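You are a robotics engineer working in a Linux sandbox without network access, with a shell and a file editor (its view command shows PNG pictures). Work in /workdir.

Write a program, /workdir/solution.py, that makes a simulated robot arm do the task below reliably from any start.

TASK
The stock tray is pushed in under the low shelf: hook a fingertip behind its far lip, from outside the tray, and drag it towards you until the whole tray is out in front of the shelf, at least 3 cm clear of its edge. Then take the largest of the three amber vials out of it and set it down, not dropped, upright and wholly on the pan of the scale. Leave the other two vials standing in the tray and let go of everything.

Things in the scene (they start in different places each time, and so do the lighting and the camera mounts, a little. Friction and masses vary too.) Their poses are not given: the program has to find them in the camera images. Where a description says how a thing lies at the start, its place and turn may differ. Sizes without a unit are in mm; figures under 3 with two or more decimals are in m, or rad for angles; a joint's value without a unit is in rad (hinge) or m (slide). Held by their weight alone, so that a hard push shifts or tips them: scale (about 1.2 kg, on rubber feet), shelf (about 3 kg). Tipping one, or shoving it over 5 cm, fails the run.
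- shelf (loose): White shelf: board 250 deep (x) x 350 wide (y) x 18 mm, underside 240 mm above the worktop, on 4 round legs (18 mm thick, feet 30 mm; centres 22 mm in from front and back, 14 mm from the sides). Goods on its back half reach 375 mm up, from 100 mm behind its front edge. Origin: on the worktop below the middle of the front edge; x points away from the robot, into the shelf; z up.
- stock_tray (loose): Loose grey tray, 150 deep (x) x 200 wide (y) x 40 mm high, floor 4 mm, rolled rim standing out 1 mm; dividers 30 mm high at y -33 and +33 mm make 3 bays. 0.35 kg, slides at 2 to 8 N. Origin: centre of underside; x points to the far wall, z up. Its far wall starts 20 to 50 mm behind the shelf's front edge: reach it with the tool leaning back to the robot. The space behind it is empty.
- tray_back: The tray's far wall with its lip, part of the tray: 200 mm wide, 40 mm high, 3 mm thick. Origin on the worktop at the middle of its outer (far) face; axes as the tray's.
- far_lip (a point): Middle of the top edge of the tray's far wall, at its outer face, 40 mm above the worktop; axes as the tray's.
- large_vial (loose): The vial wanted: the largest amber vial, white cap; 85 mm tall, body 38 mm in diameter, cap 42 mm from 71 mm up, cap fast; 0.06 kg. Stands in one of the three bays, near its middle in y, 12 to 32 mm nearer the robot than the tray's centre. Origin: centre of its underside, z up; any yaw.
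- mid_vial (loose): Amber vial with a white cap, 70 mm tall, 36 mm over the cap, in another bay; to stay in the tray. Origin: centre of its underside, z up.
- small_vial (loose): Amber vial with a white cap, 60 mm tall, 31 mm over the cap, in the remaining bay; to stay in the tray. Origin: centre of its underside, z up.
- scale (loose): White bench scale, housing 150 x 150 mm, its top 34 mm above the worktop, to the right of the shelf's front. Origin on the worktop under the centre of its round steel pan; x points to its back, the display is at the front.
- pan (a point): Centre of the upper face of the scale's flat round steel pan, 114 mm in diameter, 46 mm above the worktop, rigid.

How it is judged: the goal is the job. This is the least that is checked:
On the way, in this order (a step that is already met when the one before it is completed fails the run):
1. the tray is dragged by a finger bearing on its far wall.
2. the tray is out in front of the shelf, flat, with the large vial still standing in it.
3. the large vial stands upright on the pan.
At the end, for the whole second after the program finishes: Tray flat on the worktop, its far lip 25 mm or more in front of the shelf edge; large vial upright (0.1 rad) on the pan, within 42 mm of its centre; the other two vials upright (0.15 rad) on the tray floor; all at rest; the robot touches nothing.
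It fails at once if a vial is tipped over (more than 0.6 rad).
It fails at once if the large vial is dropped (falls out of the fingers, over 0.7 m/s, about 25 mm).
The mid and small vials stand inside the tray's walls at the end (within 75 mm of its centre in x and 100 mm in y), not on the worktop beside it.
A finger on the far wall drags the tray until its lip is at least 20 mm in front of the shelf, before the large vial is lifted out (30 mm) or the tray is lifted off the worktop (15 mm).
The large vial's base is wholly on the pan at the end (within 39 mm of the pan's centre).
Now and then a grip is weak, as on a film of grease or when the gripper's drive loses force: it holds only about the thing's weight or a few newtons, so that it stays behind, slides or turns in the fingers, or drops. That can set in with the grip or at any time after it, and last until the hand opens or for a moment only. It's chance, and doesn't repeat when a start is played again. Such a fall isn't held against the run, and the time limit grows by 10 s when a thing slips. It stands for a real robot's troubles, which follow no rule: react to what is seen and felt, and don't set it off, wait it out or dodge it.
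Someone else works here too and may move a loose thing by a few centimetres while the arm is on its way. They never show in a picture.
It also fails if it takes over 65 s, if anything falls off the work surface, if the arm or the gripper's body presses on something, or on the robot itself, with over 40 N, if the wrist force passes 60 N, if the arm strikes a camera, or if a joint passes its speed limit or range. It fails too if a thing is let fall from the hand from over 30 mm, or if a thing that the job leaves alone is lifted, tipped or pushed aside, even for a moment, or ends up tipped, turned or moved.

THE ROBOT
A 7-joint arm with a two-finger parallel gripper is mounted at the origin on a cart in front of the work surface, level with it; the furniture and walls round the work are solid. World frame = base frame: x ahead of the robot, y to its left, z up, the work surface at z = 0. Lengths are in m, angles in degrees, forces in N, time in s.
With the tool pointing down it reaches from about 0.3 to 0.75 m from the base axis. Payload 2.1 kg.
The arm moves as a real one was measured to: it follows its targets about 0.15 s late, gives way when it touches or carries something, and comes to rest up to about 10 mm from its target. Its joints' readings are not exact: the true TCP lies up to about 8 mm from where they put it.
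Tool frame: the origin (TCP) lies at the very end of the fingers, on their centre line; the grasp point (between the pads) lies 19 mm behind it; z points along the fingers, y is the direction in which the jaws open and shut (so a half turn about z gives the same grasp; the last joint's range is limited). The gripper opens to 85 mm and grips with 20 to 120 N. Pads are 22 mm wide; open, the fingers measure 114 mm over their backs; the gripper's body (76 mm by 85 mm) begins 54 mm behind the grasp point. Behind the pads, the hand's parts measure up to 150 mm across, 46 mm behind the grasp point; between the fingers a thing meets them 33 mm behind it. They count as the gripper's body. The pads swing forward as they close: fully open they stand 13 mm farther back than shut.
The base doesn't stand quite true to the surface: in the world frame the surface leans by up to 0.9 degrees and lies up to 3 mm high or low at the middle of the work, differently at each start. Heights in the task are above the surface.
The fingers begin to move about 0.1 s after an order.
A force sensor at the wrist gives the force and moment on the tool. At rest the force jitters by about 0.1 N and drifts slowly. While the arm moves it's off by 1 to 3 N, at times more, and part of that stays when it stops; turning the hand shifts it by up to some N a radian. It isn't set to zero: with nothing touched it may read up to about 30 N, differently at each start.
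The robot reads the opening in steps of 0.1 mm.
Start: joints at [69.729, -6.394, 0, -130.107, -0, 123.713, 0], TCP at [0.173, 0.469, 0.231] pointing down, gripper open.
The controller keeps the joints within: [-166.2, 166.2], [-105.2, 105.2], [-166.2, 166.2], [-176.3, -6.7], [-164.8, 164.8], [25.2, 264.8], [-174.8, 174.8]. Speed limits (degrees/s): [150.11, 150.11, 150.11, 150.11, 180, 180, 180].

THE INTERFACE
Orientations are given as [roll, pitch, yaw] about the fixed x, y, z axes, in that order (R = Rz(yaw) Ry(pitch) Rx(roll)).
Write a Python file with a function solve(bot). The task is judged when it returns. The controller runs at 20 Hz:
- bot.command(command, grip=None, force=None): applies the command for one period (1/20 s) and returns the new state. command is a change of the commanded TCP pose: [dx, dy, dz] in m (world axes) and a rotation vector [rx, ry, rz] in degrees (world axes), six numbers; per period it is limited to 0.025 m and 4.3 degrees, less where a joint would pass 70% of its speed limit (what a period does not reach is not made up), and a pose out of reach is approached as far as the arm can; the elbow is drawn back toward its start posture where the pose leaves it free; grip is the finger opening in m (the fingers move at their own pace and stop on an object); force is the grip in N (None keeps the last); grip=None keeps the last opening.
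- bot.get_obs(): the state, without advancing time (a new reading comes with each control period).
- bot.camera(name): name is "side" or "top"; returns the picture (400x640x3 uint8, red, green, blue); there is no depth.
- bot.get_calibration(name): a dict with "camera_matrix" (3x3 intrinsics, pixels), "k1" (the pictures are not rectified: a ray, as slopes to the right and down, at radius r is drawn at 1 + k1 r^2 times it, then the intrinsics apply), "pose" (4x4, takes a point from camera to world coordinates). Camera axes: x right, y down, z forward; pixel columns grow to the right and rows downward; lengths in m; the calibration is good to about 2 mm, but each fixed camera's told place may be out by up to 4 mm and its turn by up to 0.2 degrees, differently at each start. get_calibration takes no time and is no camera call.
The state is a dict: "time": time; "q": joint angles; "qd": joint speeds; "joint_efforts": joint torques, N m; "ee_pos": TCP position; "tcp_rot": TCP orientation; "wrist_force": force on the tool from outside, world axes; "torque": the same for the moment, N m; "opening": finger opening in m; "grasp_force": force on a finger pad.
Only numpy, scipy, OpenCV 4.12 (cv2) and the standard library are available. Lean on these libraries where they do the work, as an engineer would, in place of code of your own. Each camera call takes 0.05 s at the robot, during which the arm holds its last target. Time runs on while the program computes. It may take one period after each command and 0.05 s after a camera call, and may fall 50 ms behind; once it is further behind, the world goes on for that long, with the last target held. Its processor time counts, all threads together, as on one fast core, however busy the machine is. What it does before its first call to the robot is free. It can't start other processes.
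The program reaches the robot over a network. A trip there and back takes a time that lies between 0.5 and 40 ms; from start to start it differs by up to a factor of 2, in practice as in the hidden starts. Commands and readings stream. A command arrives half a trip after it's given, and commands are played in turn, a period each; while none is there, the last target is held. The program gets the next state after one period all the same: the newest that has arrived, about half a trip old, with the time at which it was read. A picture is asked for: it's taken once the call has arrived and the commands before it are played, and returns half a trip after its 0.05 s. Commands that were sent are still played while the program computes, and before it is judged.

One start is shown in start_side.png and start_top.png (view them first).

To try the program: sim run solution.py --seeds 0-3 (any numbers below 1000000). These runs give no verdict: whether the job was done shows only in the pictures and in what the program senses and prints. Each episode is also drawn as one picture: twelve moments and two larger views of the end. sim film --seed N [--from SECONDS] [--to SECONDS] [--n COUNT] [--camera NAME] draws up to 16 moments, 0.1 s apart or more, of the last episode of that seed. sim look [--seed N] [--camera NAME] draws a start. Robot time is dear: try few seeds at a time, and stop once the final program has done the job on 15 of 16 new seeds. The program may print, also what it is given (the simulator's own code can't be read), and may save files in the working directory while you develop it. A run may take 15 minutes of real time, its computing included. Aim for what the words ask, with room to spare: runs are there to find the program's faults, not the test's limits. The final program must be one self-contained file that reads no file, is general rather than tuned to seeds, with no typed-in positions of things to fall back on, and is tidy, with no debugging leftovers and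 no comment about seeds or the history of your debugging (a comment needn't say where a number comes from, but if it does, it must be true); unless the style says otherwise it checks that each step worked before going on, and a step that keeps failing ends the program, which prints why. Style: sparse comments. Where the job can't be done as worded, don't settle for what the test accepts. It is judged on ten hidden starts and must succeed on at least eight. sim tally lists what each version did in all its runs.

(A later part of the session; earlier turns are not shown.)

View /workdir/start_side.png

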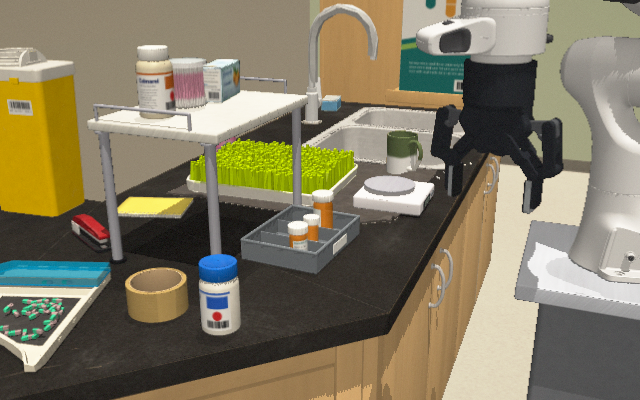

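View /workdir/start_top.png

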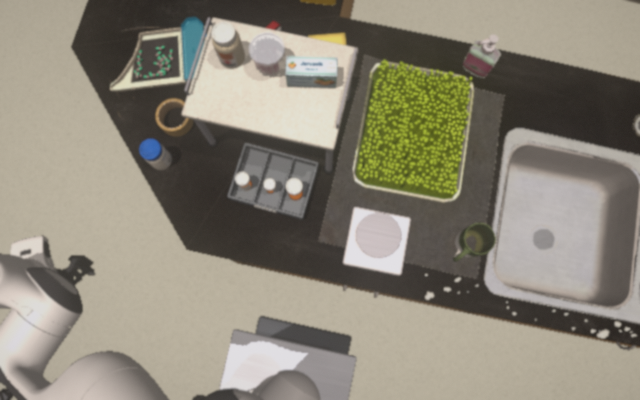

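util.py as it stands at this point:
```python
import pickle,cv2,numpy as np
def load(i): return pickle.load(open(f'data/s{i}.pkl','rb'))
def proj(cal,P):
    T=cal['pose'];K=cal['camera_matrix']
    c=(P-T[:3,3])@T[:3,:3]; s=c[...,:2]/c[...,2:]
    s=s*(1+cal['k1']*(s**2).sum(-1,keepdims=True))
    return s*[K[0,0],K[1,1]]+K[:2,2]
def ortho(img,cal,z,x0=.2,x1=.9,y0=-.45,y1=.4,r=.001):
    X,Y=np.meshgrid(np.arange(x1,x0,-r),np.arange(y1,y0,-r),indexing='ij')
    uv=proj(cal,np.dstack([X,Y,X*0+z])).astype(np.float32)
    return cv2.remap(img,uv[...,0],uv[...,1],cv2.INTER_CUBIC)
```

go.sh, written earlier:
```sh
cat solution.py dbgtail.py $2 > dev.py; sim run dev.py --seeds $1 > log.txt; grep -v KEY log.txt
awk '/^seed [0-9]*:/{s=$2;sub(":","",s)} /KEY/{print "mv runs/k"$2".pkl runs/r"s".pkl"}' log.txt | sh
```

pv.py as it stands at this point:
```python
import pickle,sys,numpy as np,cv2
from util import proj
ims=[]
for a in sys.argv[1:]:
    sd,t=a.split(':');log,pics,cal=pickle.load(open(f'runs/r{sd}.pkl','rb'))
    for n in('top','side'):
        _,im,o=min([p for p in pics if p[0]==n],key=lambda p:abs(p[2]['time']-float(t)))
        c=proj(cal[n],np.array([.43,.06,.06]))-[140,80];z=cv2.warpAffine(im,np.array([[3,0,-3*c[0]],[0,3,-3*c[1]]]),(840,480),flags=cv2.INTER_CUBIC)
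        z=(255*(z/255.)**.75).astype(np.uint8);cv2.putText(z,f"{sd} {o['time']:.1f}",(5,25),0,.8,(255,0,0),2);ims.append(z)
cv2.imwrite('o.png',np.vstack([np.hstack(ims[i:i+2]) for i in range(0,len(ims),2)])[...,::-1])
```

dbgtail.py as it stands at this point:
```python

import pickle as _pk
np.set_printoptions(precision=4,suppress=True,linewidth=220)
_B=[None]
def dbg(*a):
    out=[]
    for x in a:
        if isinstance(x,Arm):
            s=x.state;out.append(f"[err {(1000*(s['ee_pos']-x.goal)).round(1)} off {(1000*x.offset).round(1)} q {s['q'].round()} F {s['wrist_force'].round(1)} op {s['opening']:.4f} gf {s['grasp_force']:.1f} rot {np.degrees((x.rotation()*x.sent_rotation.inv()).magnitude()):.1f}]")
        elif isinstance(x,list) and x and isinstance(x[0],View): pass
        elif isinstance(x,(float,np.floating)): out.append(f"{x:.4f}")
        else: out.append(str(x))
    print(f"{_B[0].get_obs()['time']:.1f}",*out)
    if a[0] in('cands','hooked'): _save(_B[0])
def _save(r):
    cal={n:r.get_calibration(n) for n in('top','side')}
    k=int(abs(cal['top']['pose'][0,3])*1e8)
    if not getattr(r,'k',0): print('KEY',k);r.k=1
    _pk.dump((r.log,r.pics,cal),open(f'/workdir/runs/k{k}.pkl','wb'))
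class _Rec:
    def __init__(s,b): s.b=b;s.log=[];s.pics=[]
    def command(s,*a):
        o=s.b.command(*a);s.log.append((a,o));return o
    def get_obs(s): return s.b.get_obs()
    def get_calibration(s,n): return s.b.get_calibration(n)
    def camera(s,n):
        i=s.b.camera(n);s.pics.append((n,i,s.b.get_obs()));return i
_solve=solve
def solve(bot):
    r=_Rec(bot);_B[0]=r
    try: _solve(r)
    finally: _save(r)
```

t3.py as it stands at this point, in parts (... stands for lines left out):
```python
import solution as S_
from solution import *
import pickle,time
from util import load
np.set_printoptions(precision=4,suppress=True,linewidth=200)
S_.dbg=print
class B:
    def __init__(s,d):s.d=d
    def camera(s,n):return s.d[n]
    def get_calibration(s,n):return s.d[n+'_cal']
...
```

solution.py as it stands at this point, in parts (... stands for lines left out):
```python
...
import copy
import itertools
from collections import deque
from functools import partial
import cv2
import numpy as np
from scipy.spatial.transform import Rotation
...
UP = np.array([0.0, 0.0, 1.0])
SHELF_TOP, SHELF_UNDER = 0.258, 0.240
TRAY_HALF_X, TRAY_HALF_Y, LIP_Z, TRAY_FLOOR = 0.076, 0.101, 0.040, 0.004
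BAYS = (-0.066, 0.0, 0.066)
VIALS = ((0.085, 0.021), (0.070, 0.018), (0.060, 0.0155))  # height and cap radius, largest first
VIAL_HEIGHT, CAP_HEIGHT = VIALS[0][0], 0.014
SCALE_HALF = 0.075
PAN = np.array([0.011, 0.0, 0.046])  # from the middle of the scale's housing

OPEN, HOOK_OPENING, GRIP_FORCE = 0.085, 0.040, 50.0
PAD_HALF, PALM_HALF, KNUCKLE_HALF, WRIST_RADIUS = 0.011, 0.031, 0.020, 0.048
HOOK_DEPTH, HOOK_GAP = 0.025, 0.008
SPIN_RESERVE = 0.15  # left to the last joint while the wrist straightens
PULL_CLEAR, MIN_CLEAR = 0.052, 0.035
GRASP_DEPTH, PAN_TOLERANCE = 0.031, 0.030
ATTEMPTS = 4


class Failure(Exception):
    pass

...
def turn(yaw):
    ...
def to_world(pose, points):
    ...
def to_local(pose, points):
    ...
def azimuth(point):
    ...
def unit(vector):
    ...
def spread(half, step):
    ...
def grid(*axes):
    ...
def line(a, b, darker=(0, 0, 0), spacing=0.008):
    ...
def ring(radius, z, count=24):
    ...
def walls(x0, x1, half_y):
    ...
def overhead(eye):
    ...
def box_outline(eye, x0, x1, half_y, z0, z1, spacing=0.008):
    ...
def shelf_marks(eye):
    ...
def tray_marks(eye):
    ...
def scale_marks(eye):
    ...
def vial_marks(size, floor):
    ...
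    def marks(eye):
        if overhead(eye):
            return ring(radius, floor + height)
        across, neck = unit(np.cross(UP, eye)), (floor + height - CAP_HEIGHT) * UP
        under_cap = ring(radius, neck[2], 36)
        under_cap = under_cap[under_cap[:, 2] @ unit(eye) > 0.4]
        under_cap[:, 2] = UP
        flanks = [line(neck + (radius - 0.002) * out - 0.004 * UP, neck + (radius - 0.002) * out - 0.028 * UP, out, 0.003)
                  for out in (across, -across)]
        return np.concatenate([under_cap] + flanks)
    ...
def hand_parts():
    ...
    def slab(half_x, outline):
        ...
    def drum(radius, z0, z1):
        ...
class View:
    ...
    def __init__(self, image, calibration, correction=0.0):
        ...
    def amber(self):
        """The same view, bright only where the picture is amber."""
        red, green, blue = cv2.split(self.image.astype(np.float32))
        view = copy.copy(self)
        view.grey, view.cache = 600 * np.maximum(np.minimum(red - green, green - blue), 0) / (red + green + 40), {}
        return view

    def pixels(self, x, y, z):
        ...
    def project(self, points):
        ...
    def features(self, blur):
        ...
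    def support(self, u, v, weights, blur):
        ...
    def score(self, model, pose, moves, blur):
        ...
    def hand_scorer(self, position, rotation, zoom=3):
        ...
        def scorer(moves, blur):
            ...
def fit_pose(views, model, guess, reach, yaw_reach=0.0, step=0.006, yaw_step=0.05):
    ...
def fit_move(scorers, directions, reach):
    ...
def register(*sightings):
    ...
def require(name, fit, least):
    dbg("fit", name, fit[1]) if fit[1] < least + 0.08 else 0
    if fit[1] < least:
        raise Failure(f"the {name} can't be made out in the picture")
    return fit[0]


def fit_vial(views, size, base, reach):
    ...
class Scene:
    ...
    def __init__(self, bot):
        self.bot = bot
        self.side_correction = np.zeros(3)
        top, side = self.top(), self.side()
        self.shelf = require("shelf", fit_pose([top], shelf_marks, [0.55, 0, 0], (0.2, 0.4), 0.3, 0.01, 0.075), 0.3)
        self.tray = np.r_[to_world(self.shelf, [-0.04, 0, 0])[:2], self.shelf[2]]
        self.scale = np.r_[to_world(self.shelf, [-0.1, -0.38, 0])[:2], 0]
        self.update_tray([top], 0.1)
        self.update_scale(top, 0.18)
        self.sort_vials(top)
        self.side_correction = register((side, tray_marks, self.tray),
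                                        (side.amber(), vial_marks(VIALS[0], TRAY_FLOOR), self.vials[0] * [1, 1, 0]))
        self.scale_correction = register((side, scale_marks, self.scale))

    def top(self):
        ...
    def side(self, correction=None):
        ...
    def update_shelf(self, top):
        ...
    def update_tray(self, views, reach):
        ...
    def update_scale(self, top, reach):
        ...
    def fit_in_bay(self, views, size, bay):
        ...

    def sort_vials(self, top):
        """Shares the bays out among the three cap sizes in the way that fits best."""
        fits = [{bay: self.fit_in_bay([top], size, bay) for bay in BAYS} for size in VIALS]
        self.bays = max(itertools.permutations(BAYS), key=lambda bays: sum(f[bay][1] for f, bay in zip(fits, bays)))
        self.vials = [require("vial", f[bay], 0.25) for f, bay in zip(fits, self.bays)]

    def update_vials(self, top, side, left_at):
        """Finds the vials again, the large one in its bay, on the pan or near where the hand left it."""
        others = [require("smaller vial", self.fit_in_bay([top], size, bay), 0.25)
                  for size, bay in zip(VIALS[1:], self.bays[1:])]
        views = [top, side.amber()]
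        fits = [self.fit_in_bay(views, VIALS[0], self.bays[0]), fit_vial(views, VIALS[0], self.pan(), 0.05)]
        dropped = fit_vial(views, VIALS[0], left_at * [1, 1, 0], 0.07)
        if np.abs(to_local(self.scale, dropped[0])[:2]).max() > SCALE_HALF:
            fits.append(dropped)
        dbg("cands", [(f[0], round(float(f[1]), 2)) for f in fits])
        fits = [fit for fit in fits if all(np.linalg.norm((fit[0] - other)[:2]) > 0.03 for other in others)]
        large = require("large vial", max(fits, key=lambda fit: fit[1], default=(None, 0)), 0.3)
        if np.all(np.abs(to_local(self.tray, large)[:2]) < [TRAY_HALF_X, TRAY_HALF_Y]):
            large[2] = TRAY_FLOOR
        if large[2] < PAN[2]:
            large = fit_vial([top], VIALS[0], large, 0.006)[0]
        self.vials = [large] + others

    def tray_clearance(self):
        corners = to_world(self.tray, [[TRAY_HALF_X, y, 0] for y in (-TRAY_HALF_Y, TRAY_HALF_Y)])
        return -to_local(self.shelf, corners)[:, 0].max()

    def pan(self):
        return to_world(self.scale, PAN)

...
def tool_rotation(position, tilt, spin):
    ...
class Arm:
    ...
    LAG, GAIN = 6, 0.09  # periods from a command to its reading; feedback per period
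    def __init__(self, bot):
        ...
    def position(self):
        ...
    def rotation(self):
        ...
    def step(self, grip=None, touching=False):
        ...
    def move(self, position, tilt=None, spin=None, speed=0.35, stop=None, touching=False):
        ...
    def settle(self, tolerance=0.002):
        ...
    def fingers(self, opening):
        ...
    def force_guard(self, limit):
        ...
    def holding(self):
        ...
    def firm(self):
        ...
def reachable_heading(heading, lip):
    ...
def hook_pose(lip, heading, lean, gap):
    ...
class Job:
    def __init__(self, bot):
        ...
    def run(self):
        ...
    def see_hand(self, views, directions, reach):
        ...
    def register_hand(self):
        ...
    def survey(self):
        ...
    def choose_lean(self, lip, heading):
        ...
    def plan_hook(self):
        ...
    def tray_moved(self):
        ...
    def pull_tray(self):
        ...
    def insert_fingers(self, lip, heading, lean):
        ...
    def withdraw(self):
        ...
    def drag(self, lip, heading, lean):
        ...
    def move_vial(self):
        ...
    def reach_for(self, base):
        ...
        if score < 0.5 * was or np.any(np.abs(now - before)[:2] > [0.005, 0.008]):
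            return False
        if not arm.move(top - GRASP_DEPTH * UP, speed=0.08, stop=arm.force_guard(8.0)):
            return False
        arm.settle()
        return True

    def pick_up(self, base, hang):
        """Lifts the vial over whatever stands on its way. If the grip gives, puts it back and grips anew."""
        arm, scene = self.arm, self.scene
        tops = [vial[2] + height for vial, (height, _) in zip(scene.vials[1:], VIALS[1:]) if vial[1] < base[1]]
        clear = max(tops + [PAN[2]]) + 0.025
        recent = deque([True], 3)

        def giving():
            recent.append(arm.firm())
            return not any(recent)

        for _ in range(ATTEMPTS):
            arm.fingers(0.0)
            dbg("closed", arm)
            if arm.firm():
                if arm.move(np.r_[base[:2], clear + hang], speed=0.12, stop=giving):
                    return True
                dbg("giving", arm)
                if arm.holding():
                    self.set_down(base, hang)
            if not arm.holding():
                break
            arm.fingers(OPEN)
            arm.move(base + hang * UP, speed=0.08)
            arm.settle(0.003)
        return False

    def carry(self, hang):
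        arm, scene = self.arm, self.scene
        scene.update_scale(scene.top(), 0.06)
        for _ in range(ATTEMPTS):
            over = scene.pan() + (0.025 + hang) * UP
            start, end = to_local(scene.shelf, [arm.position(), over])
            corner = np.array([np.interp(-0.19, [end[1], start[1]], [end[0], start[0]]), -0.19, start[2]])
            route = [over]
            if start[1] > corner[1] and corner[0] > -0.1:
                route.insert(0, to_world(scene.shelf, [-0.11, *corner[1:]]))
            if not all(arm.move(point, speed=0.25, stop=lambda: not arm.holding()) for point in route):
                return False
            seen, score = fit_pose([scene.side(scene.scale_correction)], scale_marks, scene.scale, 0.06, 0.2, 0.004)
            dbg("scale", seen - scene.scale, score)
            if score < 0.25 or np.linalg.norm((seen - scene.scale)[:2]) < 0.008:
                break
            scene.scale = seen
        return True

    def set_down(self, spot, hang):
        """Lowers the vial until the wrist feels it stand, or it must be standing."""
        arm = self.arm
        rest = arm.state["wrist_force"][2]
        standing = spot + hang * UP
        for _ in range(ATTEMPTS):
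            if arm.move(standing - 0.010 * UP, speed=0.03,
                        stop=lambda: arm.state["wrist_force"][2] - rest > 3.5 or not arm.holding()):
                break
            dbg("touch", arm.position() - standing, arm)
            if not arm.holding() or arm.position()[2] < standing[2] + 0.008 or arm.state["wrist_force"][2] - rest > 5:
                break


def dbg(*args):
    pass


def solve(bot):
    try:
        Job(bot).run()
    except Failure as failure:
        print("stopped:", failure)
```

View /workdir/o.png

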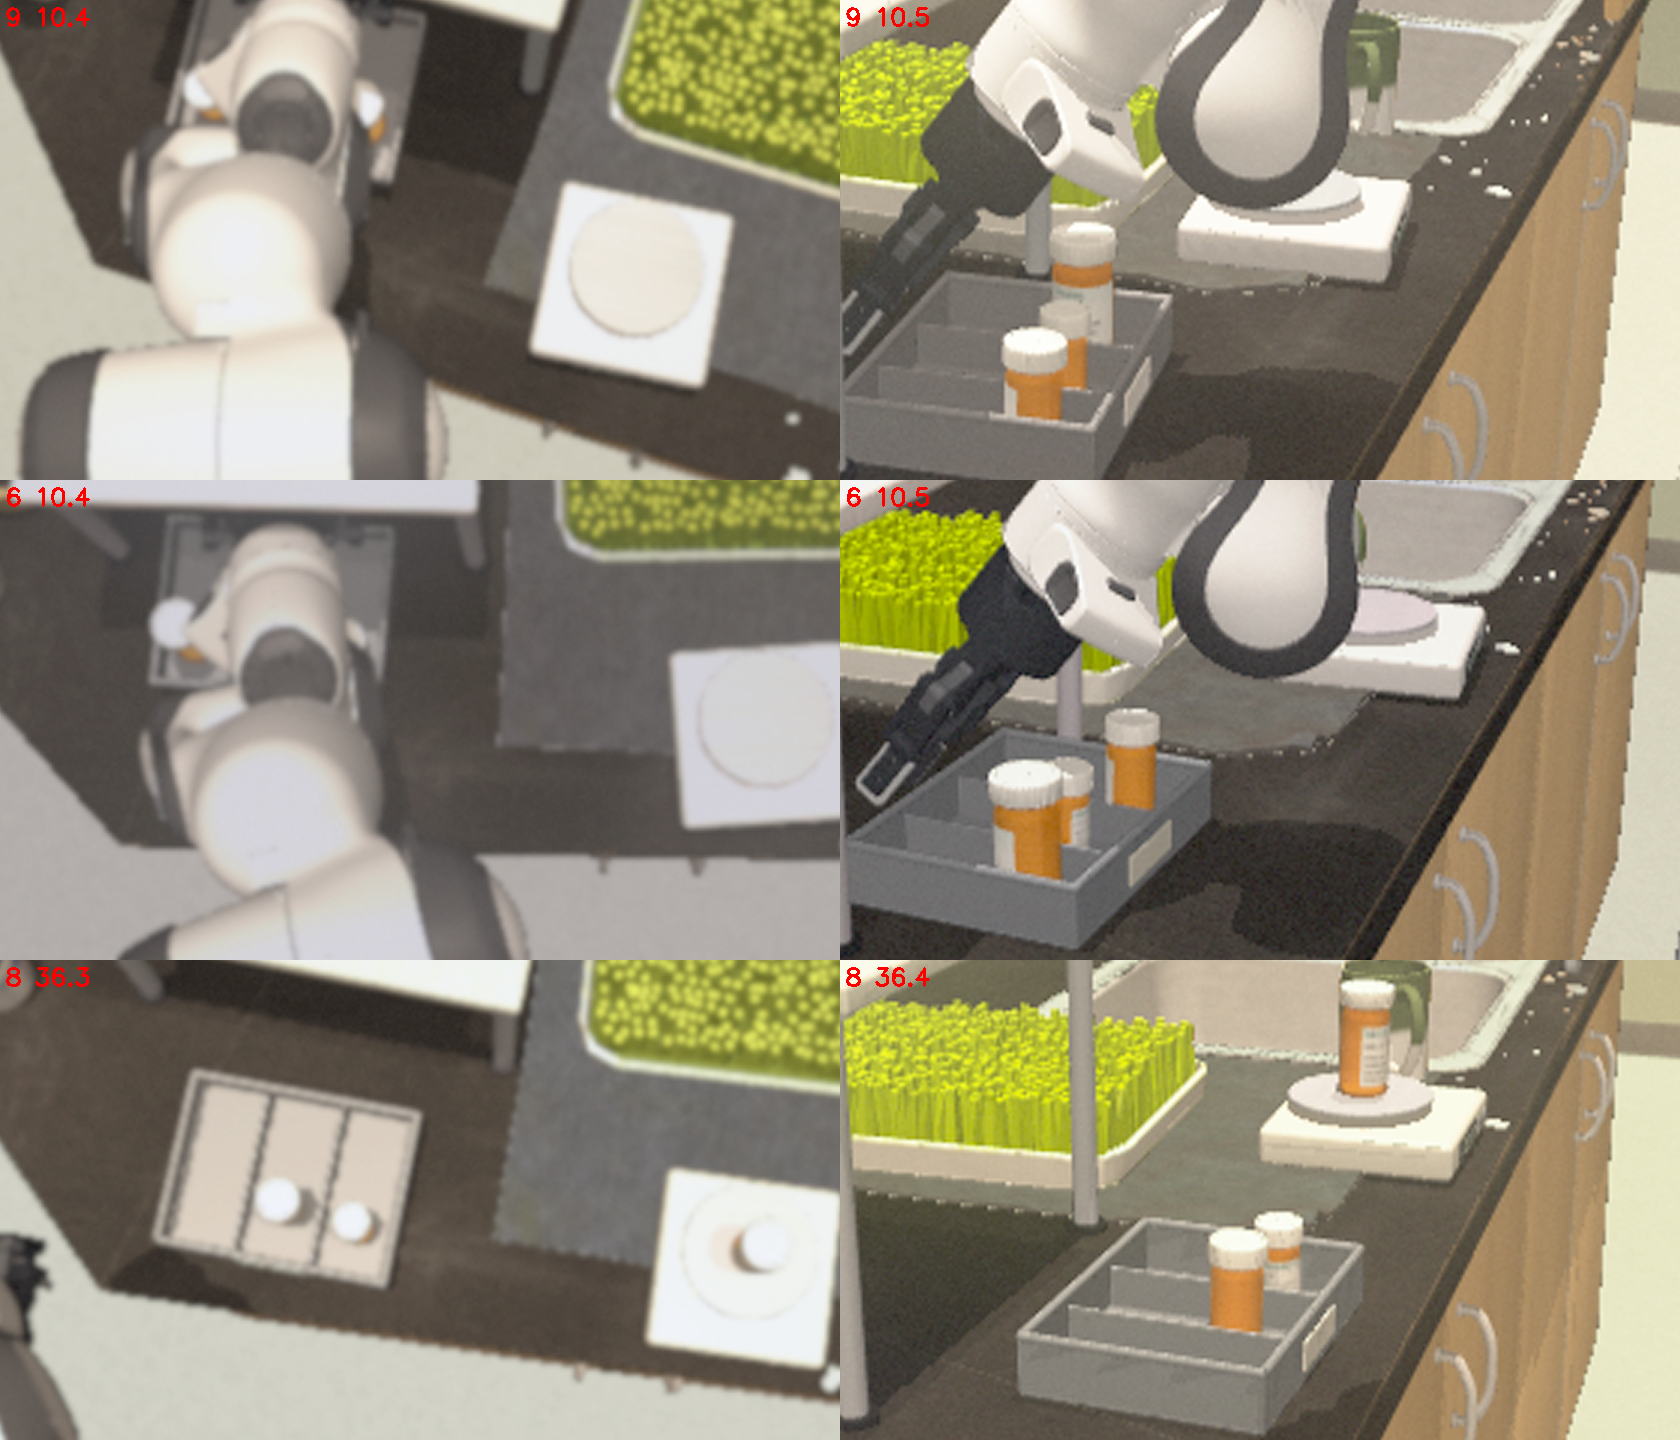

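```bash
cd /workdir; cp solution.py src.py; python - <<'E'
s=open('src.py').read()
def rep(a,b):
    global s
    assert s.count(a)==1,a
    s=s.replace(a,b)
a=s.index("    def update_vials(");b=s.index("    def tray_clearance")
s=s[:a]+'''    def update_vials(self, top, side, left_at):
        """Finds the vials again: the large one on the pan, in its bay or near where the hand left it."""
        others = [require("smaller vial", self.fit_in_bay([top], size, bay), 0.25)
                  for size, bay in zip(VIALS[1:], self.bays[1:])]
        amber = side.amber()
        large = fit_vial([top, amber], VIALS[0], self.pan(), 0.05)[0]
        dbg("onpan", large - self.pan(), fit_vial([amber], VIALS[0], large, 0.006)[1])
        if fit_vial([amber], VIALS[0], large, 0.006)[1] < 0.42:
            spots = [self.fit_in_bay([top, amber], VIALS[0], self.bays[0])[0],
                     fit_vial([top, amber], VIALS[0], left_at * [1, 1, 0], 0.07)[0]]
            fits = [fit_vial([top], VIALS[0], spot, 0.006) for spot in spots
                    if np.abs(to_local(self.scale, spot)[:2]).max() > SCALE_HALF
                    and all(np.linalg.norm((spot - other)[:2]) > 0.03 for other in others)
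                    and fit_vial([amber], VIALS[0], spot, 0.006)[1] > 0.35]
            dbg("cands", spots, fits)
            large = require("standing large vial", max(fits, key=lambda fit: fit[1], default=(None, 0)), 0.35)
            large[2] = TRAY_FLOOR * np.all(np.abs(to_local(self.tray, large)[:2]) < [TRAY_HALF_X, TRAY_HALF_Y])
        self.vials = [large] + others

'''+s[b:]
a=s.index("    def pick_up(");b=s.index("    def set_down(")
s=s[:a]+'''    def pick_up(self, base, hang):
        """Lifts the vial over whatever stands on its way. If the grip gives, puts it back and grips anew."""
        arm, scene = self.arm, self.scene
        tops = [vial[2] + height for vial, (height, _) in zip(scene.vials[1:], VIALS[1:]) if vial[1] < base[1]]
        lifted = np.r_[base[:2], max(tops + [PAN[2]]) + CARRY_MARGIN + hang]
        recent = deque([True], 3)

        def giving():
            recent.append(arm.firm())
            return not any(recent)

        for _ in range(ATTEMPTS):
            arm.fingers(0.0)
            dbg("closed", arm)
            if arm.firm():
                if arm.move(lifted, speed=0.13, stop=giving) and self.slide(hang) < 0.012:
                    return True
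                dbg("giving", arm)
                if arm.holding() and arm.position()[2] > base[2] + hang + CARRY_MARGIN:
                    arm.move(base + (hang + CARRY_MARGIN) * UP, speed=0.13)
                self.set_down(base, hang)
            if not arm.holding():
                break
            arm.fingers(OPEN)
            arm.move(base + hang * UP, speed=0.08)
            arm.settle(0.003)
        return False

    def slide(self, hang):
        """How far the side camera shows the vial to have slid down in the fingers."""
        amber = self.scene.side().amber()
        x, y, z = self.arm.bot.get_obs()["ee_pos"] + self.arm.offset
        drops = np.arange(-0.006, 0.03, 0.001)
        moves = grid(spread(0.004, 0.001), [0.0], -drops)
        scores = amber.score(vial_marks(VIALS[0], z - hang), [x, y, 0], moves, 1.0)
        dbg("slide", moves[scores.argmax()], scores.max())
        return -moves[scores.argmax(), 2] if scores.max() > 0.35 else 0.0

    def carry(self, hang):
        """Takes the vial round the shelf's corner to just above the pan, wherever that is by then."""
        arm, scene = self.arm, self.scene
        for _ in range(ATTEMPTS):
            over = scene.pan() + (CARRY_MARGIN + hang) * UP
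            start, end = to_local(scene.shelf, [arm.position(), over])
            route = [over]
            if start[1] > -0.19 and np.interp(-0.19, [end[1], start[1]], [end[0], start[0]]) > -0.095:
                route.insert(0, to_world(scene.shelf, [-0.11, -0.19, start[2]]))
            if not all(arm.move(point, speed=0.3, stop=lambda: not arm.holding()) for point in route):
                return False
            seen, score = fit_pose([scene.side(scene.scale_correction)], scale_marks, scene.scale, 0.06, 0.2, 0.004)
            dbg("scale", seen - scene.scale, score)
            if score < 0.25 or np.linalg.norm((seen - scene.scale)[:2]) < 0.008:
                return True
            scene.scale = seen
        raise Failure("the scale does not stay where it is")

'''+s[b:]
rep("GRASP_DEPTH, PAN_TOLERANCE = 0.031, 0.030","GRASP_DEPTH, CARRY_MARGIN, PAN_TOLERANCE = 0.031, 0.027, 0.030")
rep("PULL_CLEAR, MIN_CLEAR = 0.052","PULL_CLEAR, MIN_CLEAR = 0.054")
rep('''        self.shelf = require("shelf", fit_pose([top], shelf_marks, [0.55, 0, 0], (0.2, 0.4), 0.3, 0.01, 0.075), 0.3)
''','''        anywhere_in_reach = fit_pose([top], shelf_marks, [sum(REACH) / 2, 0, 0], (np.ptp(REACH) / 2, 0.4), 0.3, 0.01, 0.075)
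        self.shelf = require("shelf", anywhere_in_reach, 0.3)
''')
rep("OPEN, HOOK_OPENING,","REACH = (0.3, 0.75)\nOPEN, HOOK_OPENING,")
rep('''    dbg("fit", name, fit[1]) if fit[1] < least + 0.08 else 0\n''','''    dbg("fit", name, fit[1]) if fit[1] < least + 0.1 else 0\n''')
rep('''        flanks = [line(neck + (radius - 0.002) * out - 0.004 * UP, neck + (radius - 0.002) * out - 0.028 * UP, out, 0.003)
                  for out in (across, -across)]
''','''        shoulders = [(neck + (radius - 0.002) * out, out) for out in (across, -across)]
        flanks = [line(at - 0.004 * UP, at - 0.028 * UP, out, 0.003) for at, out in shoulders]
''')
open('src.py','w').write(s)
E
sed -i "s/in('cands','hooked')/in('onpan','hooked')/" dbgtail.py; sed -i 's/cat solution.py/cat src.py/' go.sh
cat > t4.py <<'E'
import src as S_
from src import *
import pickle
from util import load
np.set_printoptions(precision=3,suppress=True,linewidth=200)
S_.dbg=lambda *a:print('   ',*a)
class B:
    def __init__(s,d):s.d=d
    def camera(s,n):return s.d[n]
    def get_calibration(s,n):return s.d[n+'_cal']
for sd in range(1,10):
    log,pics,cal=pickle.load(open(f'runs/r{sd}.pkl','rb'));b=B(load(sd));S=Scene(b);S.tray[0]-=.07
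    sv=[i for i,p in enumerate(pics) if p[0]=='top' and p[2]['ee_pos'][0]<.36 and p[2]['time']>10 and p[2]['ee_pos'][2]>.24]
    for i in sv[-2:]:
        b.d['top'],b.d['side']=pics[i][1],pics[i+1][1];print(sd,pics[i][2]['time'])
        S.update_tray([S.top(),S.side()],.09);S.update_scale(S.top(),.06);S.update_vials(S.top(),S.side(),S.vials[0]-[.08,0,0])
E
python t4.py
cat > inj1.py <<'E'

# injected faults: wrong first tray pose; first carry ends on the worktop
_reg=Job.register_hand
def _r(s):
    _reg(s);s.scene.tray=s.scene.tray+[-.018,.018,.05];s.scene.vials=[v+[-.018,.018,0] for v in s.scene.vials]
Job.register_hand=_r
_car=Job.carry
def _c(s,hang):
    if getattr(s,'once',0): return _car(s,hang)
    s.once=1;p=np.r_[s.arm.position()[0],(s.scene.tray[1]-.1+s.scene.scale[1]+.075)/2,0]
    s.arm.move(p+s.arm.position()[2]*UP);s.arm.move(p+(hang+.02)*UP,speed=.15);s.set_down(p,hang);return False
Job.carry=_c
E
sh go.sh 10 inj1.py | grep -v room
```

```text
1 21.6083
    onpan [ 0.033 -0.04   0.   ] 0.18521388
    cands [array([0.427, 0.17 , 0.004]), array([0.428, 0.168, 0.   ])] [(array([0.427, 0.171, 0.004]), np.float32(0.57562417)), (array([0.427, 0.171, 0.   ]), np.float32(0.5761873))]
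1 37.425
    onpan [0.    0.002 0.   ] 0.60997576
2 35.125
    onpan [0.027 0.052 0.   ] 0.2824178
    cands [array([0.447, 0.313, 0.004]), array([0.449, 0.31 , 0.   ])] [(array([0.447, 0.314, 0.004]), np.float32(0.66145986)), (array([0.447, 0.315, 0.   ]), np.float32(0.66070586))]
2 51.7583
    onpan [-0.003  0.001  0.   ] 0.6634921
3 19.7167
    onpan [-0.003  0.02   0.   ] 0.3682609
    cands [array([0.375, 0.198, 0.004]), array([0.376, 0.197, 0.   ])] [(array([0.375, 0.196, 0.004]), np.float32(0.52309066)), (array([0.375, 0.198, 0.   ]), np.float32(0.5232355))]
3 35.775
    onpan [-0.001  0.005  0.   ] 0.685375
4 35.5
    onpan [ 0.029 -0.035  0.   ] 0.04030549
    cands [array([0.439, 0.254, 0.004]), array([0.439, 0.252, 0.   ])] [(array([0.437, 0.255, 0.004]), np.float32(0.6039683)), (array([0.437, 0.256, 0.   ]), np.float32(0.60252255))]
4 51.6167
    onpan [0.    0.005 0.   ] 0.7175007
5 35.4
    onpan [ 0.029 -0.04   0.   ] 0.1695835
    cands [array([0.431, 0.168, 0.004]), array([0.432, 0.166, 0.   ])] [(array([0.431, 0.168, 0.004]), np.float32(0.46716204)), (array([0.431, 0.169, 0.   ]), np.float32(0.46745792))]
5 51.3083
    onpan [0.001 0.003 0.   ] 0.59293664
6 19.8
    onpan [-0.007 -0.039  0.   ] 0.15497778
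    cands [array([0.413, 0.261, 0.004]), array([0.414, 0.26 , 0.   ])] [(array([0.412, 0.263, 0.004]), np.float32(0.56958747)), (array([0.412, 0.265, 0.   ]), np.float32(0.5693447))]
6 36.1083
    onpan [ 0.002 -0.002  0.   ] 0.76416206
7 19.7417
    onpan [ 0.005 -0.044  0.   ] 0.1974119
    cands [array([0.418, 0.228, 0.004]), array([0.418, 0.226, 0.   ])] [(array([0.417, 0.228, 0.004]), np.float32(0.5506537)), (array([0.418, 0.229, 0.   ]), np.float32(0.5519374))]
7 35.8417
    onpan [0.002 0.003 0.   ] 0.6060138
8 19.4333
    onpan [-0.05  -0.036  0.   ] 0.27822316
    cands [array([0.419, 0.244, 0.004]), array([0.42 , 0.241, 0.   ])] [(array([0.418, 0.245, 0.004]), np.float32(0.5305856)), (array([0.419, 0.246, 0.   ]), np.float32(0.5303448))]
8 36.275
    onpan [ 0.    -0.002  0.   ] 0.6571248
9 19.6917
    onpan [-0.023 -0.047  0.   ] 0.34348905
    cands [array([0.432, 0.135, 0.004]), array([0.438, 0.117, 0.   ])] [(array([0.431, 0.136, 0.004]), np.float32(0.43728614)), (array([0.429, 0.112, 0.   ]), np.float32(0.24348606))]
    fit standing large vial 0.43728614
9 38.3
    onpan [-0.005  0.001  0.   ] 0.6633775
seed 10: ran (50.72 s, 1.57 s of it while the program computed)
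  peaks (forces smoothed over 0.04 s; joint_speed as a share of its limit): {'wrist_N': 6.45, 'joint_speed': 0.53}
  printed:
    4.5 hand [err [-0.4 -0.   3.8] off [0. 0. 0.] q [  38.  -14.  -24. -138.  -15.  160. -149.] F [ 3.3 11.8  7.3] op 0.0854 gf 0.0 rot 0.9] [-0.0035 -0.001  -0.0025] 0.5191
    4.5 hand [err [-0.4 -0.   3.8] off [-3.5 -1.  -2.5] q [  38.  -14.  -24. -138.  -15.  160. -149.] F [ 3.3 11.8  7.3] op 0.0854 gf 0.0 rot 0.9] [0. 0. 0.] 0.5791
    8.2 recheck [0. 0. 0.] [ 0.0166 -0.0184 -0.038 ] 0.2738
    9.4 recheck [0. 0. 0.] [0. 0. 0.] 0.2995
    11.7 hooked True [err [ 0.4 -0.1  2.2] off [-3.5 -1.  -2.5] q [  13.   30.    1. -132.    1.  195. -169.] F [ 3.4 11.8  7.5] op 0.0400 gf 0.0 rot 2.5]
    12.0 recheck [0. 0. 0.] [-0.001  0.     0.   ] 0.2650
    14.9 dragged [err [ 1.7 -0.8  3.4] off [-3.5 -1.  -2.5] q [  14.   25.    1. -150.    1.  210. -167.] F [ 5.9 11.5 12.1] op 0.0400 gf 2.3 rot 1.0]
    21.0 survey 0.0457 [ 0.4396  0.1409 -0.0118] [ 0.5684  0.1716 -0.0618] [ 0.4588 -0.2142  0.046 ] [array([-0.024 ,  0.0025]), array([-0.028 , -0.0683]), array([-0.018 ,  0.0678])]
    23.4 hand [err [-0.6  0.9  0.8] off [-3.5 -1.  -2.5] q [  22.   -5.   -3. -146.    1.  141.  -70.] F [ 2.4 12.   7.5] op 0.0850 gf 0.0 rot 1.3] [ 0.0009  0.0003 -0.0005] 0.5644
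    23.4 cap [ 0.0008 -0.0052  0.    ] 0.6127 [ 0.0016 -0.0052  0.    ] 0.6145
    25.9 closed [err [0.7 0.3 1.6] off [-2.6 -0.7 -3. ] q [  21.    4.   -2. -148.    1.  151.  -70.] F [ 2.2 12.3  9. ] op 0.0396 gf 50.3 rot 1.3]
    27.4 slide [0.001 0.    0.001] 0.6164
    30.5 touch [ 0.0013 -0.0001 -0.0014] [err [ 0.6 -0.   0. ] off [-2.6 -0.7 -3. ] q [   0.    2.   -6. -152.   -1.  153.  -69.] F [ 2.  12.7 10.4] op 0.0396 gf 50.5 rot 1.0]
    30.5 letgo [err [ 0.6 -0.   0. ] off [-2.6 -0.7 -3. ] q [   0.    2.   -6. -152.   -1.  153.  -69.] F [ 2.  12.7 10.4] op 0.0396 gf 50.5 rot 1.0]
    34.9 onpan [ 0.0328 -0.036   0.    ] 0.1584
    34.9 cands [array([0.4036, 0.1157, 0.004 ]), array([ 0.4157, -0.0473,  0.    ])] [(array([0.3944, 0.1249, 0.004 ]), np.float32(0.11834852)), (array([ 0.4157, -0.0481,  0.    ]), np.float32(0.6628601))]
    34.9 survey 0.0457 [ 0.4396  0.1409 -0.0118] [ 0.5684  0.1716 -0.0618] [ 0.4588 -0.2142  0.046 ] [array([-0.0217, -0.1893]), array([-0.028 , -0.0683]), array([-0.018 ,  0.0678])]
    37.9 hand [err [-0.6  1.7  1.2] off [-2.6 -0.7 -3. ] q [   8.   -8.  -15. -151.   -4.  142.  -92.] F [ 2.2 12.4  7.4] op 0.0850 gf 0.0 rot 0.9] [ 0.0005 -0.0001  0.001 ] 0.5522
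    37.9 cap [0.     0.0008 0.    ] 0.6141 [0.     0.0008 0.    ] 0.6186
    40.4 closed [err [1.  0.2 1.5] off [-2.1 -0.7 -2. ] q [   0.    2.   -7. -152.   -1.  152.  -95.] F [ 2.2 12.2  9.4] op 0.0395 gf 50.4 rot 1.2]
    41.7 slide [ 0.001  0.    -0.   ] 0.6319
    42.9 scale [ 0.0006 -0.004   0.02  ] 0.4819
    44.7 touch [-0.0003  0.0002 -0.0006] [err [ 0.2 -0.1 -0. ] off [-2.1 -0.7 -2. ] q [ -18.    7.   -6. -135.    0.  141.  -96.] F [ 1.4 13.  13.6] op 0.0395 gf 50.8 rot 1.1]
    44.7 letgo [err [ 0.2 -0.1 -0. ] off [-2.1 -0.7 -2. ] q [ -18.    7.   -6. -135.    0.  141.  -96.] F [ 1.4 13.  13.6] op 0.0395 gf 50.8 rot 1.1]
    49.3 onpan [-0.0008  0.004   0.    ] 0.6571
    49.3 survey 0.0457 [ 0.4396  0.1409 -0.0118] [ 0.5684  0.1716 -0.0618] [ 0.4588 -0.2142  0.046 ] [array([ 0.0225, -0.3509]), array([-0.028 , -0.0683]), array([-0.018 ,  0.0678])]
    done: the tray is 46 mm clear of the shelf and the large vial stands 4 mm from the pan's centre
seed 10 drawn, picture: /workdir/pics/film_28_10.png
1 run
```

```bash
cd /workdir; python - <<'E'
s=open('src.py').read()
a='''        view = copy.copy(self)
        view.grey, view.cache = 600 * np.maximum(np.minimum(red - green, green - blue), 0) / (red + green + 40), {}
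'''
assert a in s
s=s.replace(a,'''        hue = np.minimum(red - green, green - blue) / (red + green + 40)
        view = copy.copy(self)
        view.grey, view.cache = 600 * np.maximum(hue - 0.05, 0), {}
''').replace("default=(None, 0)), 0.35)","default=(None, 0)), 0.3)")
open('src.py','w').write(s)
E
sed -i 's/range(1,10)/range(1,11)/' t4.py; python t4.py | grep -E "onpan|fit|rror"; sed -i 's/import solution as S_/import src as S_/; s/from solution import/from src import/' t3.py; python t3.py 2>/dev/null| head -14
cat > build.py <<'E'
import re
s=open('src.py').read()
s=s.replace("def dbg(*args):\n    pass\n\n\n","")
s=''.join(l for l in s.splitlines(True) if not l.lstrip().startswith('dbg('))
open('solution.py','w').write(s)
E
python build.py; grep -n dbg solution.py; awk 'length>120{print FILENAME": "FNR}' solution.py; sed -n 272,440p solution.py
```

```text
    onpan [ 0.027 -0.042  0.   ] 0.07996124
    onpan [0.    0.002 0.   ] 0.70450896
    onpan [0.028 0.053 0.   ] 0.011429248
    onpan [-0.003  0.001  0.   ] 0.7288172
    onpan [ 0.034 -0.036  0.   ] 0.034398373
    onpan [-0.001  0.004  0.   ] 0.7458885
    onpan [ 0.029 -0.035  0.   ] 0.010374475
    onpan [-0.001  0.005  0.   ] 0.7334249
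    onpan [ 0.029 -0.04   0.   ] 0.057201125
    onpan [0.001 0.003 0.   ] 0.68984246
    onpan [ 0.033 -0.035  0.   ] -7.667581e-06
    onpan [ 0.002 -0.001  0.   ] 0.7974196
    onpan [ 0.021 -0.045  0.   ] 0.0
    onpan [0.002 0.003 0.   ] 0.6498459
    onpan [ 0.027 -0.037  0.   ] 0.068840116
    onpan [ 0.    -0.002  0.   ] 0.7310132
    onpan [ 0.032 -0.04   0.   ] 2.2109033e-12
    onpan [-0.005  0.002  0.   ] 0.73286057
    onpan [ 0.029 -0.039  0.   ] 0.0053219046
    fit standing large vial 0.13797905
0 0.38 [ 0.5208  0.2352 -0.0394] (-0.066, 0.066, 0.0) [ 3. -0.  3.] [ 2. -1.  6.] [-1. -0.  0.] 0.74 [1.795  1.6484]
1 0.28 [ 0.5228  0.171  -0.0202] (0.0, 0.066, -0.066) [-0.  1. -2.] [-0.  1. -3.] [0. 0. 0.] 0.64 [1.8845 1.7362]
2 0.28 [ 0.5405  0.2325 -0.1558] (0.066, -0.066, 0.0) [-0. -1.  3.] [-1. -3.  7.] [ 2. -3.  0.] 0.7 [1.9022 1.7159]
3 0.27 [ 0.4602  0.2044 -0.0532] (0.0, -0.066, 0.066) [-2. -1.  1.] [-0. -0.  1.] [ 1. -1.  0.] 0.7 [1.5981 1.4481]
4 0.27 [ 0.5317  0.1778 -0.137 ] (0.066, 0.0, -0.066) [-2. -1.  1.] [-6. -2. -1.] [-1. -0.  0.] 0.74 [1.6523 1.4393]
5 0.29 [ 0.5302  0.1592 -0.1282] (0.0, 0.066, -0.066) [-1. -0. -0.] [-3. -2.  3.] [ 1. -1.  0.] 0.66 [1.4717 1.3425]
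6 0.27 [ 0.5307  0.1951 -0.0448] (0.066, -0.066, 0.0) [ 1.  1. -2.] [-0.  0. -0.] [-2. -3.  0.] 0.64 [1.7252 1.5881]
7 0.26 [0.5177 0.2316 0.0122] (0.0, -0.066, 0.066) [ 0.  1. -3.] [ 0. -0.  1.] [0. 2. 0.] 0.57 [1.751  1.5794]
8 0.28 [ 0.5175  0.1753 -0.101 ] (0.066, 0.0, -0.066) [ 1.  2. -4.] [-2.  1. -5.] [ 1. -1.  0.] 0.55 [1.4851 1.3045]
9 0.29 [0.5357 0.2118 0.1258] (-0.066, 0.066, 0.0) [ 3. -2.  9.] [ 2. -2.  8.] [ 1. -2.  0.] 0.68 [1.8061 1.711 ]
10 0.25 [0.5226 0.1441 0.0162] (0.0, -0.066, 0.066) [-2. -1.  1.] [-2. -2.  3.] [ 1. -2.  0.] 0.69 [1.6154 1.452 ]
11 0.24 [ 0.4897  0.2216 -0.155 ] (-0.066, 0.066, 0.0) [-13.  -6.   2.] [-14.  -5.   0.] [ 1. -2.  0.] 0.73 [1.7607 1.6323]
12 0.23 [ 0.5111  0.1635 -0.127 ] (0.0, 0.066, -0.066) [-1. -1.  0.] [-2.  0. -2.] [ 3. -3.  0.] 0.71 [1.693  1.5367]
13 0.26 [ 0.5429  0.2283 -0.1352] (0.066, -0.066, 0.0) [ 5.  2. -1.] [3. 1. 0.] [ 1. -2.  0.] 0.62 [1.7967 1.6279]
solution.py: 294
    return -fit_move(scorers, sightings[0][0].axes.T[:2], 0.022)[0]


def require(name, fit, least):
    if fit[1] < least:
        raise Failure(f"the {name} can't be made out in the picture")
    return fit[0]


def fit_vial(views, size, base, reach):
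    """Searches round base for an upright vial; returns its base point and the score."""
    pose, score = fit_pose(views, vial_marks(size, base[2]), [*base[:2], 0], reach, step=0.002)
    return np.r_[pose[:2], base[2]], score


class Scene:
    """What the cameras last showed of the shelf, the tray, the vials and the scale."""

    def __init__(self, bot):
        self.bot = bot
        self.side_correction = np.zeros(3)
        top, side = self.top(), self.side()
        anywhere_in_reach = fit_pose([top], shelf_marks, [sum(REACH) / 2, 0, 0], (np.ptp(REACH) / 2, 0.4), 0.3, 0.01, 0.075)
        self.shelf = require("shelf", anywhere_in_reach, 0.3)
        self.tray = np.r_[to_world(self.shelf, [-0.04, 0, 0])[:2], self.shelf[2]]
        self.scale = np.r_[to_world(self.shelf, [-0.1, -0.38, 0])[:2], 0]
        self.update_tray([top], 0.1)
        self.update_scale(top, 0.18)
        self.sort_vials(top)
        self.side_correction = register((side, tray_marks, self.tray),
                                        (side.amber(), vial_marks(VIALS[0], TRAY_FLOOR), self.vials[0] * [1, 1, 0]))
        self.scale_correction = register((side, scale_marks, self.scale))

    def top(self):
        return View(self.bot.camera("top"), self.bot.get_calibration("top"))

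    def side(self, correction=None):
        correction = self.side_correction if correction is None else correction
        return View(self.bot.camera("side"), self.bot.get_calibration("side"), correction)

    def update_shelf(self, top):
        self.shelf = require("shelf", fit_pose([top], shelf_marks, self.shelf, 0.06, 0.15), 0.25)

    def update_tray(self, views, reach):
        self.tray = require("tray", fit_pose(views, tray_marks, self.tray, reach, 0.35, 0.005), 0.2)

    def update_scale(self, top, reach):
        guess = np.r_[self.scale[:2], 0]
        self.scale = require("scale", fit_pose([top], scale_marks, guess, reach, 0.5, 0.008, 0.1), 0.3)

    def fit_in_bay(self, views, size, bay):
        return fit_vial(views, size, to_world(self.tray, [0, bay, TRAY_FLOOR]), (0.056, 0.022))

    def sort_vials(self, top):
        """Shares the bays out among the three cap sizes in the way that fits best."""
        fits = [{bay: self.fit_in_bay([top], size, bay) for bay in BAYS} for size in VIALS]
        self.bays = max(itertools.permutations(BAYS), key=lambda bays: sum(f[bay][1] for f, bay in zip(fits, bays)))
        self.vials = [require("vial", f[bay], 0.25) for f, bay in zip(fits, self.bays)]

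    def update_vials(self, top, side, left_at):
        """Finds the vials again: the large one on the pan, in its bay or near where the hand left it."""
        others = [require("smaller vial", self.fit_in_bay([top], size, bay), 0.25)
                  for size, bay in zip(VIALS[1:], self.bays[1:])]
        amber = side.amber()
        large = fit_vial([top, amber], VIALS[0], self.pan(), 0.05)[0]
        if fit_vial([amber], VIALS[0], large, 0.006)[1] < 0.42:
            spots = [self.fit_in_bay([top, amber], VIALS[0], self.bays[0])[0],
                     fit_vial([top, amber], VIALS[0], left_at * [1, 1, 0], 0.07)[0]]
            fits = [fit_vial([top], VIALS[0], spot, 0.006) for spot in spots
                    if np.abs(to_local(self.scale, spot)[:2]).max() > SCALE_HALF
                    and all(np.linalg.norm((spot - other)[:2]) > 0.03 for other in others)
                    and fit_vial([amber], VIALS[0], spot, 0.006)[1] > 0.35]
            large = require("standing large vial", max(fits, key=lambda fit: fit[1], default=(None, 0)), 0.3)
            large[2] = TRAY_FLOOR * np.all(np.abs(to_local(self.tray, large)[:2]) < [TRAY_HALF_X, TRAY_HALF_Y])
        self.vials = [large] + others

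    def tray_clearance(self):
        corners = to_world(self.tray, [[TRAY_HALF_X, y, 0] for y in (-TRAY_HALF_Y, TRAY_HALF_Y)])
        return -to_local(self.shelf, corners)[:, 0].max()

    def pan(self):
        return to_world(self.scale, PAN)


# ---------------------------------------------------------------- motion

def tool_rotation(position, tilt, spin):
    """The tool leans back by tilt in the arm's own plane, which keeps the wrist from swinging round."""
    return Rotation.from_euler("ZYZ", [azimuth(position), -tilt, spin]) * Rotation.from_euler("x", np.pi)


class Arm:
    """Moves the TCP in the cameras' world, with feedback against the joints' friction."""

    LAG, GAIN = 6, 0.09  # periods from a command to its reading; feedback per period

    def __init__(self, bot):
        self.bot = bot
        self.state = bot.get_obs()
        self.offset = np.zeros(3)  # where the cameras see the hand, less where the joints put it
        self.bias = np.zeros(3)  # the feedback's share of the commanded position
        self.moved = 0.0
        self.goal = self.sent = np.array(self.state["ee_pos"])
        self.sent_rotation = self.rotation()
        self.tilt, self.spin = 0.0, azimuth(self.sent_rotation.apply([1, 0, 0])) - azimuth(self.goal)
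        self.trail = deque([self.goal] * self.LAG, self.LAG)

    def position(self):
        return self.state["ee_pos"] + self.offset

    def rotation(self):
        return Rotation.from_euler("xyz", self.state["tcp_rot"], degrees=True)

    def step(self, grip=None, touching=False):
        before = np.array(self.state["ee_pos"])
        limit = 0.025 if np.allclose(self.trail[0], self.goal) else 0.008
        error = np.clip(self.trail[0] - before, -limit, limit) * [1, 1, not touching]
        if np.linalg.norm(error) > 0.0007:
            self.bias = np.clip(self.bias + self.GAIN * error, -0.08, 0.08)
        self.trail.append(self.goal)
        target = self.goal + self.bias
        rotation = tool_rotation(target, self.tilt, self.spin)
        command = np.r_[target - self.sent, (rotation * self.sent_rotation.inv()).as_rotvec(degrees=True)]
        self.state = self.bot.command(command, grip, GRIP_FORCE)
        self.sent, self.sent_rotation = target, rotation
        self.moved = np.linalg.norm(self.state["ee_pos"] - before)

    def move(self, position, tilt=None, spin=None, speed=0.35, stop=None, touching=False):
        """A straight, eased move of the given top speed. False if stop() cut it short."""
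        start = np.r_[self.goal, self.tilt, self.spin]
        end = np.r_[position - self.offset, self.tilt if tilt is None else tilt, self.spin if spin is None else spin]
        change = end - start
        swing = np.hypot(azimuth(end) - azimuth(start) + change[4], 1.6 * change[3])
        seconds = np.pi / 2 * max(np.linalg.norm(change[:3]) / speed, swing / 1.2, abs(change[4]) / 1.7, 0.25)
        phases = np.linspace(0, np.pi, int(20 * seconds) + 2)[1:]
        for phase in np.r_[phases, [np.pi] * (4 if stop else 0)]:
            now = start + change * (1 - np.cos(phase)) / 2
            self.goal, self.tilt, self.spin = now[:3], now[3], now[4]
            self.step(touching=touching)
            if stop and stop():
                self.goal = np.array(self.state["ee_pos"])
                self.trail.extend([self.goal] * self.LAG)
                self.step(touching=True)
                return False
        return True

    def settle(self, tolerance=0.002):
        for _ in range(36):
            self.step()
            if self.moved < 0.0005 and np.linalg.norm(self.goal - self.state["ee_pos"]) < tolerance:
                break
        if (self.rotation() * self.sent_rotation.inv()).magnitude() > 0.05:
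            self.sent_rotation = self.rotation()  # makes up for turns that the controller cut short

    def fingers(self, opening):
        """Moves the fingers and waits until they stand."""
        for count in range(40):
            before = self.state["opening"]
            self.step(opening, touching=True)
            if count > 4 and abs(self.state["opening"] - before) < 0.0002:
                return

    def force_guard(self, limit):
        rest = np.array(self.state["wrist_force"])
        return lambda: np.linalg.norm(self.state["wrist_force"] - rest) > limit

    def holding(self):
        return 0.034 < self.state["opening"] < 0.048

Traceback (most recent call last):
  File "/workdir/t4.py", line 16, in <module>
    S.update_tray([S.top(),S.side()],.09);S.update_scale(S.top(),.06);S.update_vials(S.top(),S.side(),S.vials[0]-[.08,0,0])
                                                                      ~~~~~~~~~~~~~~^^^^^^^^^^^^^^^^^^^^^^^^^^^^^^^^^^^^^^^
  File "/workdir/src.py", line 347, in update_vials
    large = require("standing large vial", max(fits, key=lambda fit: fit[1], default=(None, 0)), 0.3)
  File "/workdir/src.py", line 278, in require
    raise Failure(f"the {name} can't be made out in the picture")
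src.Failure: the standing large vial can't be made out in the picture
```

```bash
cd /workdir; python - <<'E'
s=open('src.py').read()
a=s.index("        anywhere_in_reach = ");b=s.index("        self.tray = np.r_[to_world(self.shelf, [-0.04")
s=s[:a]+'''        middle, reach = [np.mean(REACH), 0, 0], (np.ptp(REACH) / 2, 0.4)
        self.shelf = require("shelf", fit_pose([top], shelf_marks, middle, reach, 0.3, 0.01, 0.075), 0.3)
'''+s[b:]
open('src.py','w').write(s)
E
python build.py; sim run solution.py --seeds 100-105
```

```text
seed 100: ran (36.41 s, 1.07 s of it while the program computed)
  peaks (forces smoothed over 0.04 s; joint_speed as a share of its limit): {'wrist_N': 5.61, 'joint_speed': 0.5}
  printed:
    done: the tray is 44 mm clear of the shelf and the large vial stands 4 mm from the pan's centre
seed 101: ran (36.46 s, 1.12 s of it while the program computed)
  peaks (forces smoothed over 0.04 s; joint_speed as a share of its limit): {'wrist_N': 5.61, 'joint_speed': 0.66}
  printed:
    done: the tray is 50 mm clear of the shelf and the large vial stands 3 mm from the pan's centre
seed 102: ran (37.33 s, 1.09 s of it while the program computed)
  peaks (forces smoothed over 0.04 s; joint_speed as a share of its limit): {'wrist_N': 6.2, 'joint_speed': 0.63}; upsets: ['scale was moved 26 mm at 27.8 s']
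  printed:
    done: the tray is 48 mm clear of the shelf and the large vial stands 4 mm from the pan's centre
seed 103: ran (36.06 s, 1.1 s of it while the program computed)
  peaks (forces smoothed over 0.04 s; joint_speed as a share of its limit): {'wrist_N': 5.82, 'joint_speed': 0.64}; upsets: ['scale was moved 18 mm at 21.9 s']
  printed:
    done: the tray is 52 mm clear of the shelf and the large vial stands 7 mm from the pan's centre
seed 104: ran (44.27 s, 1.1 s of it while the program computed)
  peaks (forces smoothed over 0.04 s; joint_speed as a share of its limit): {'wrist_N': 5.06, 'joint_speed': 0.58}
  printed:
    done: the tray is 50 mm clear of the shelf and the large vial stands 6 mm from the pan's centre
seed 105: stopped at 65.00 s: out of time (65.0 s, 1.43 s of it while the program computed)
  peaks (forces smoothed over 0.04 s; joint_speed as a share of its limit): {'wrist_N': 4.98, 'joint_speed': 0.51}; upsets: ['scale was moved 29 mm at 27.3 s']
seed 100 drawn, picture: /workdir/pics/film_34_100.png
seed 101 drawn, picture: /workdir/pics/film_34_101.png
seed 102 drawn, picture: /workdir/pics/film_34_102.png
seed 103 drawn, picture: /workdir/pics/film_34_103.png
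seed 104 drawn, picture: /workdir/pics/film_34_104.png
seed 105 drawn, picture: /workdir/pics/film_34_105.png
6 run
```

View /workdir/pics/film_34_105.png

```bash
cd /workdir; sim film --seed 105 --from 24 --to 46 --n 16; sim film --seed 104 --from 20 --to 40 --n 16
```

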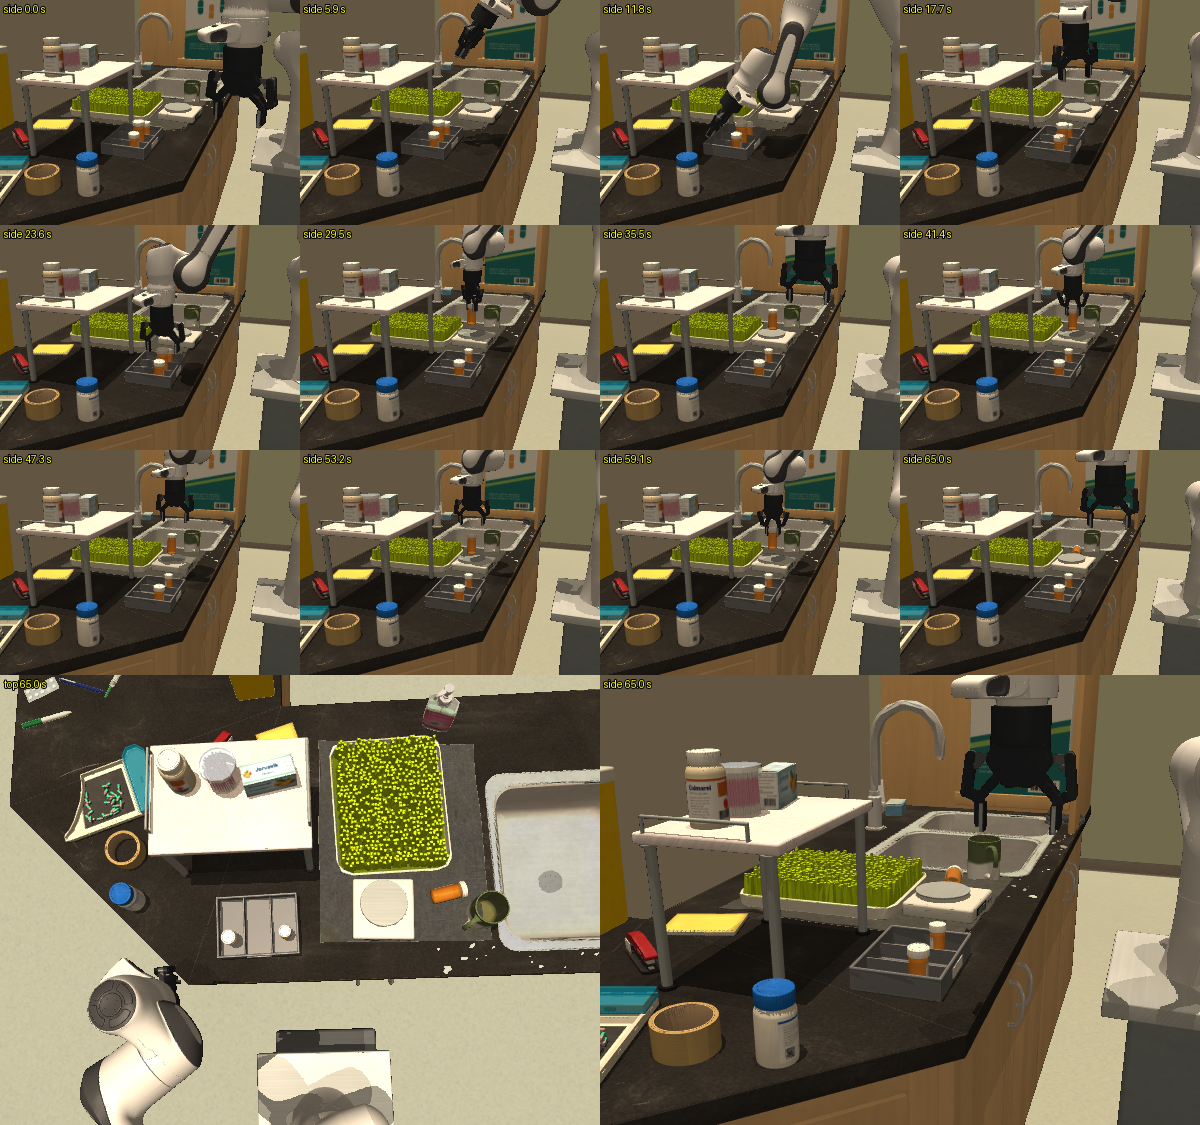

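```text
picture: /workdir/pics/part_1_105.png
picture: /workdir/pics/part_2_104.png
```

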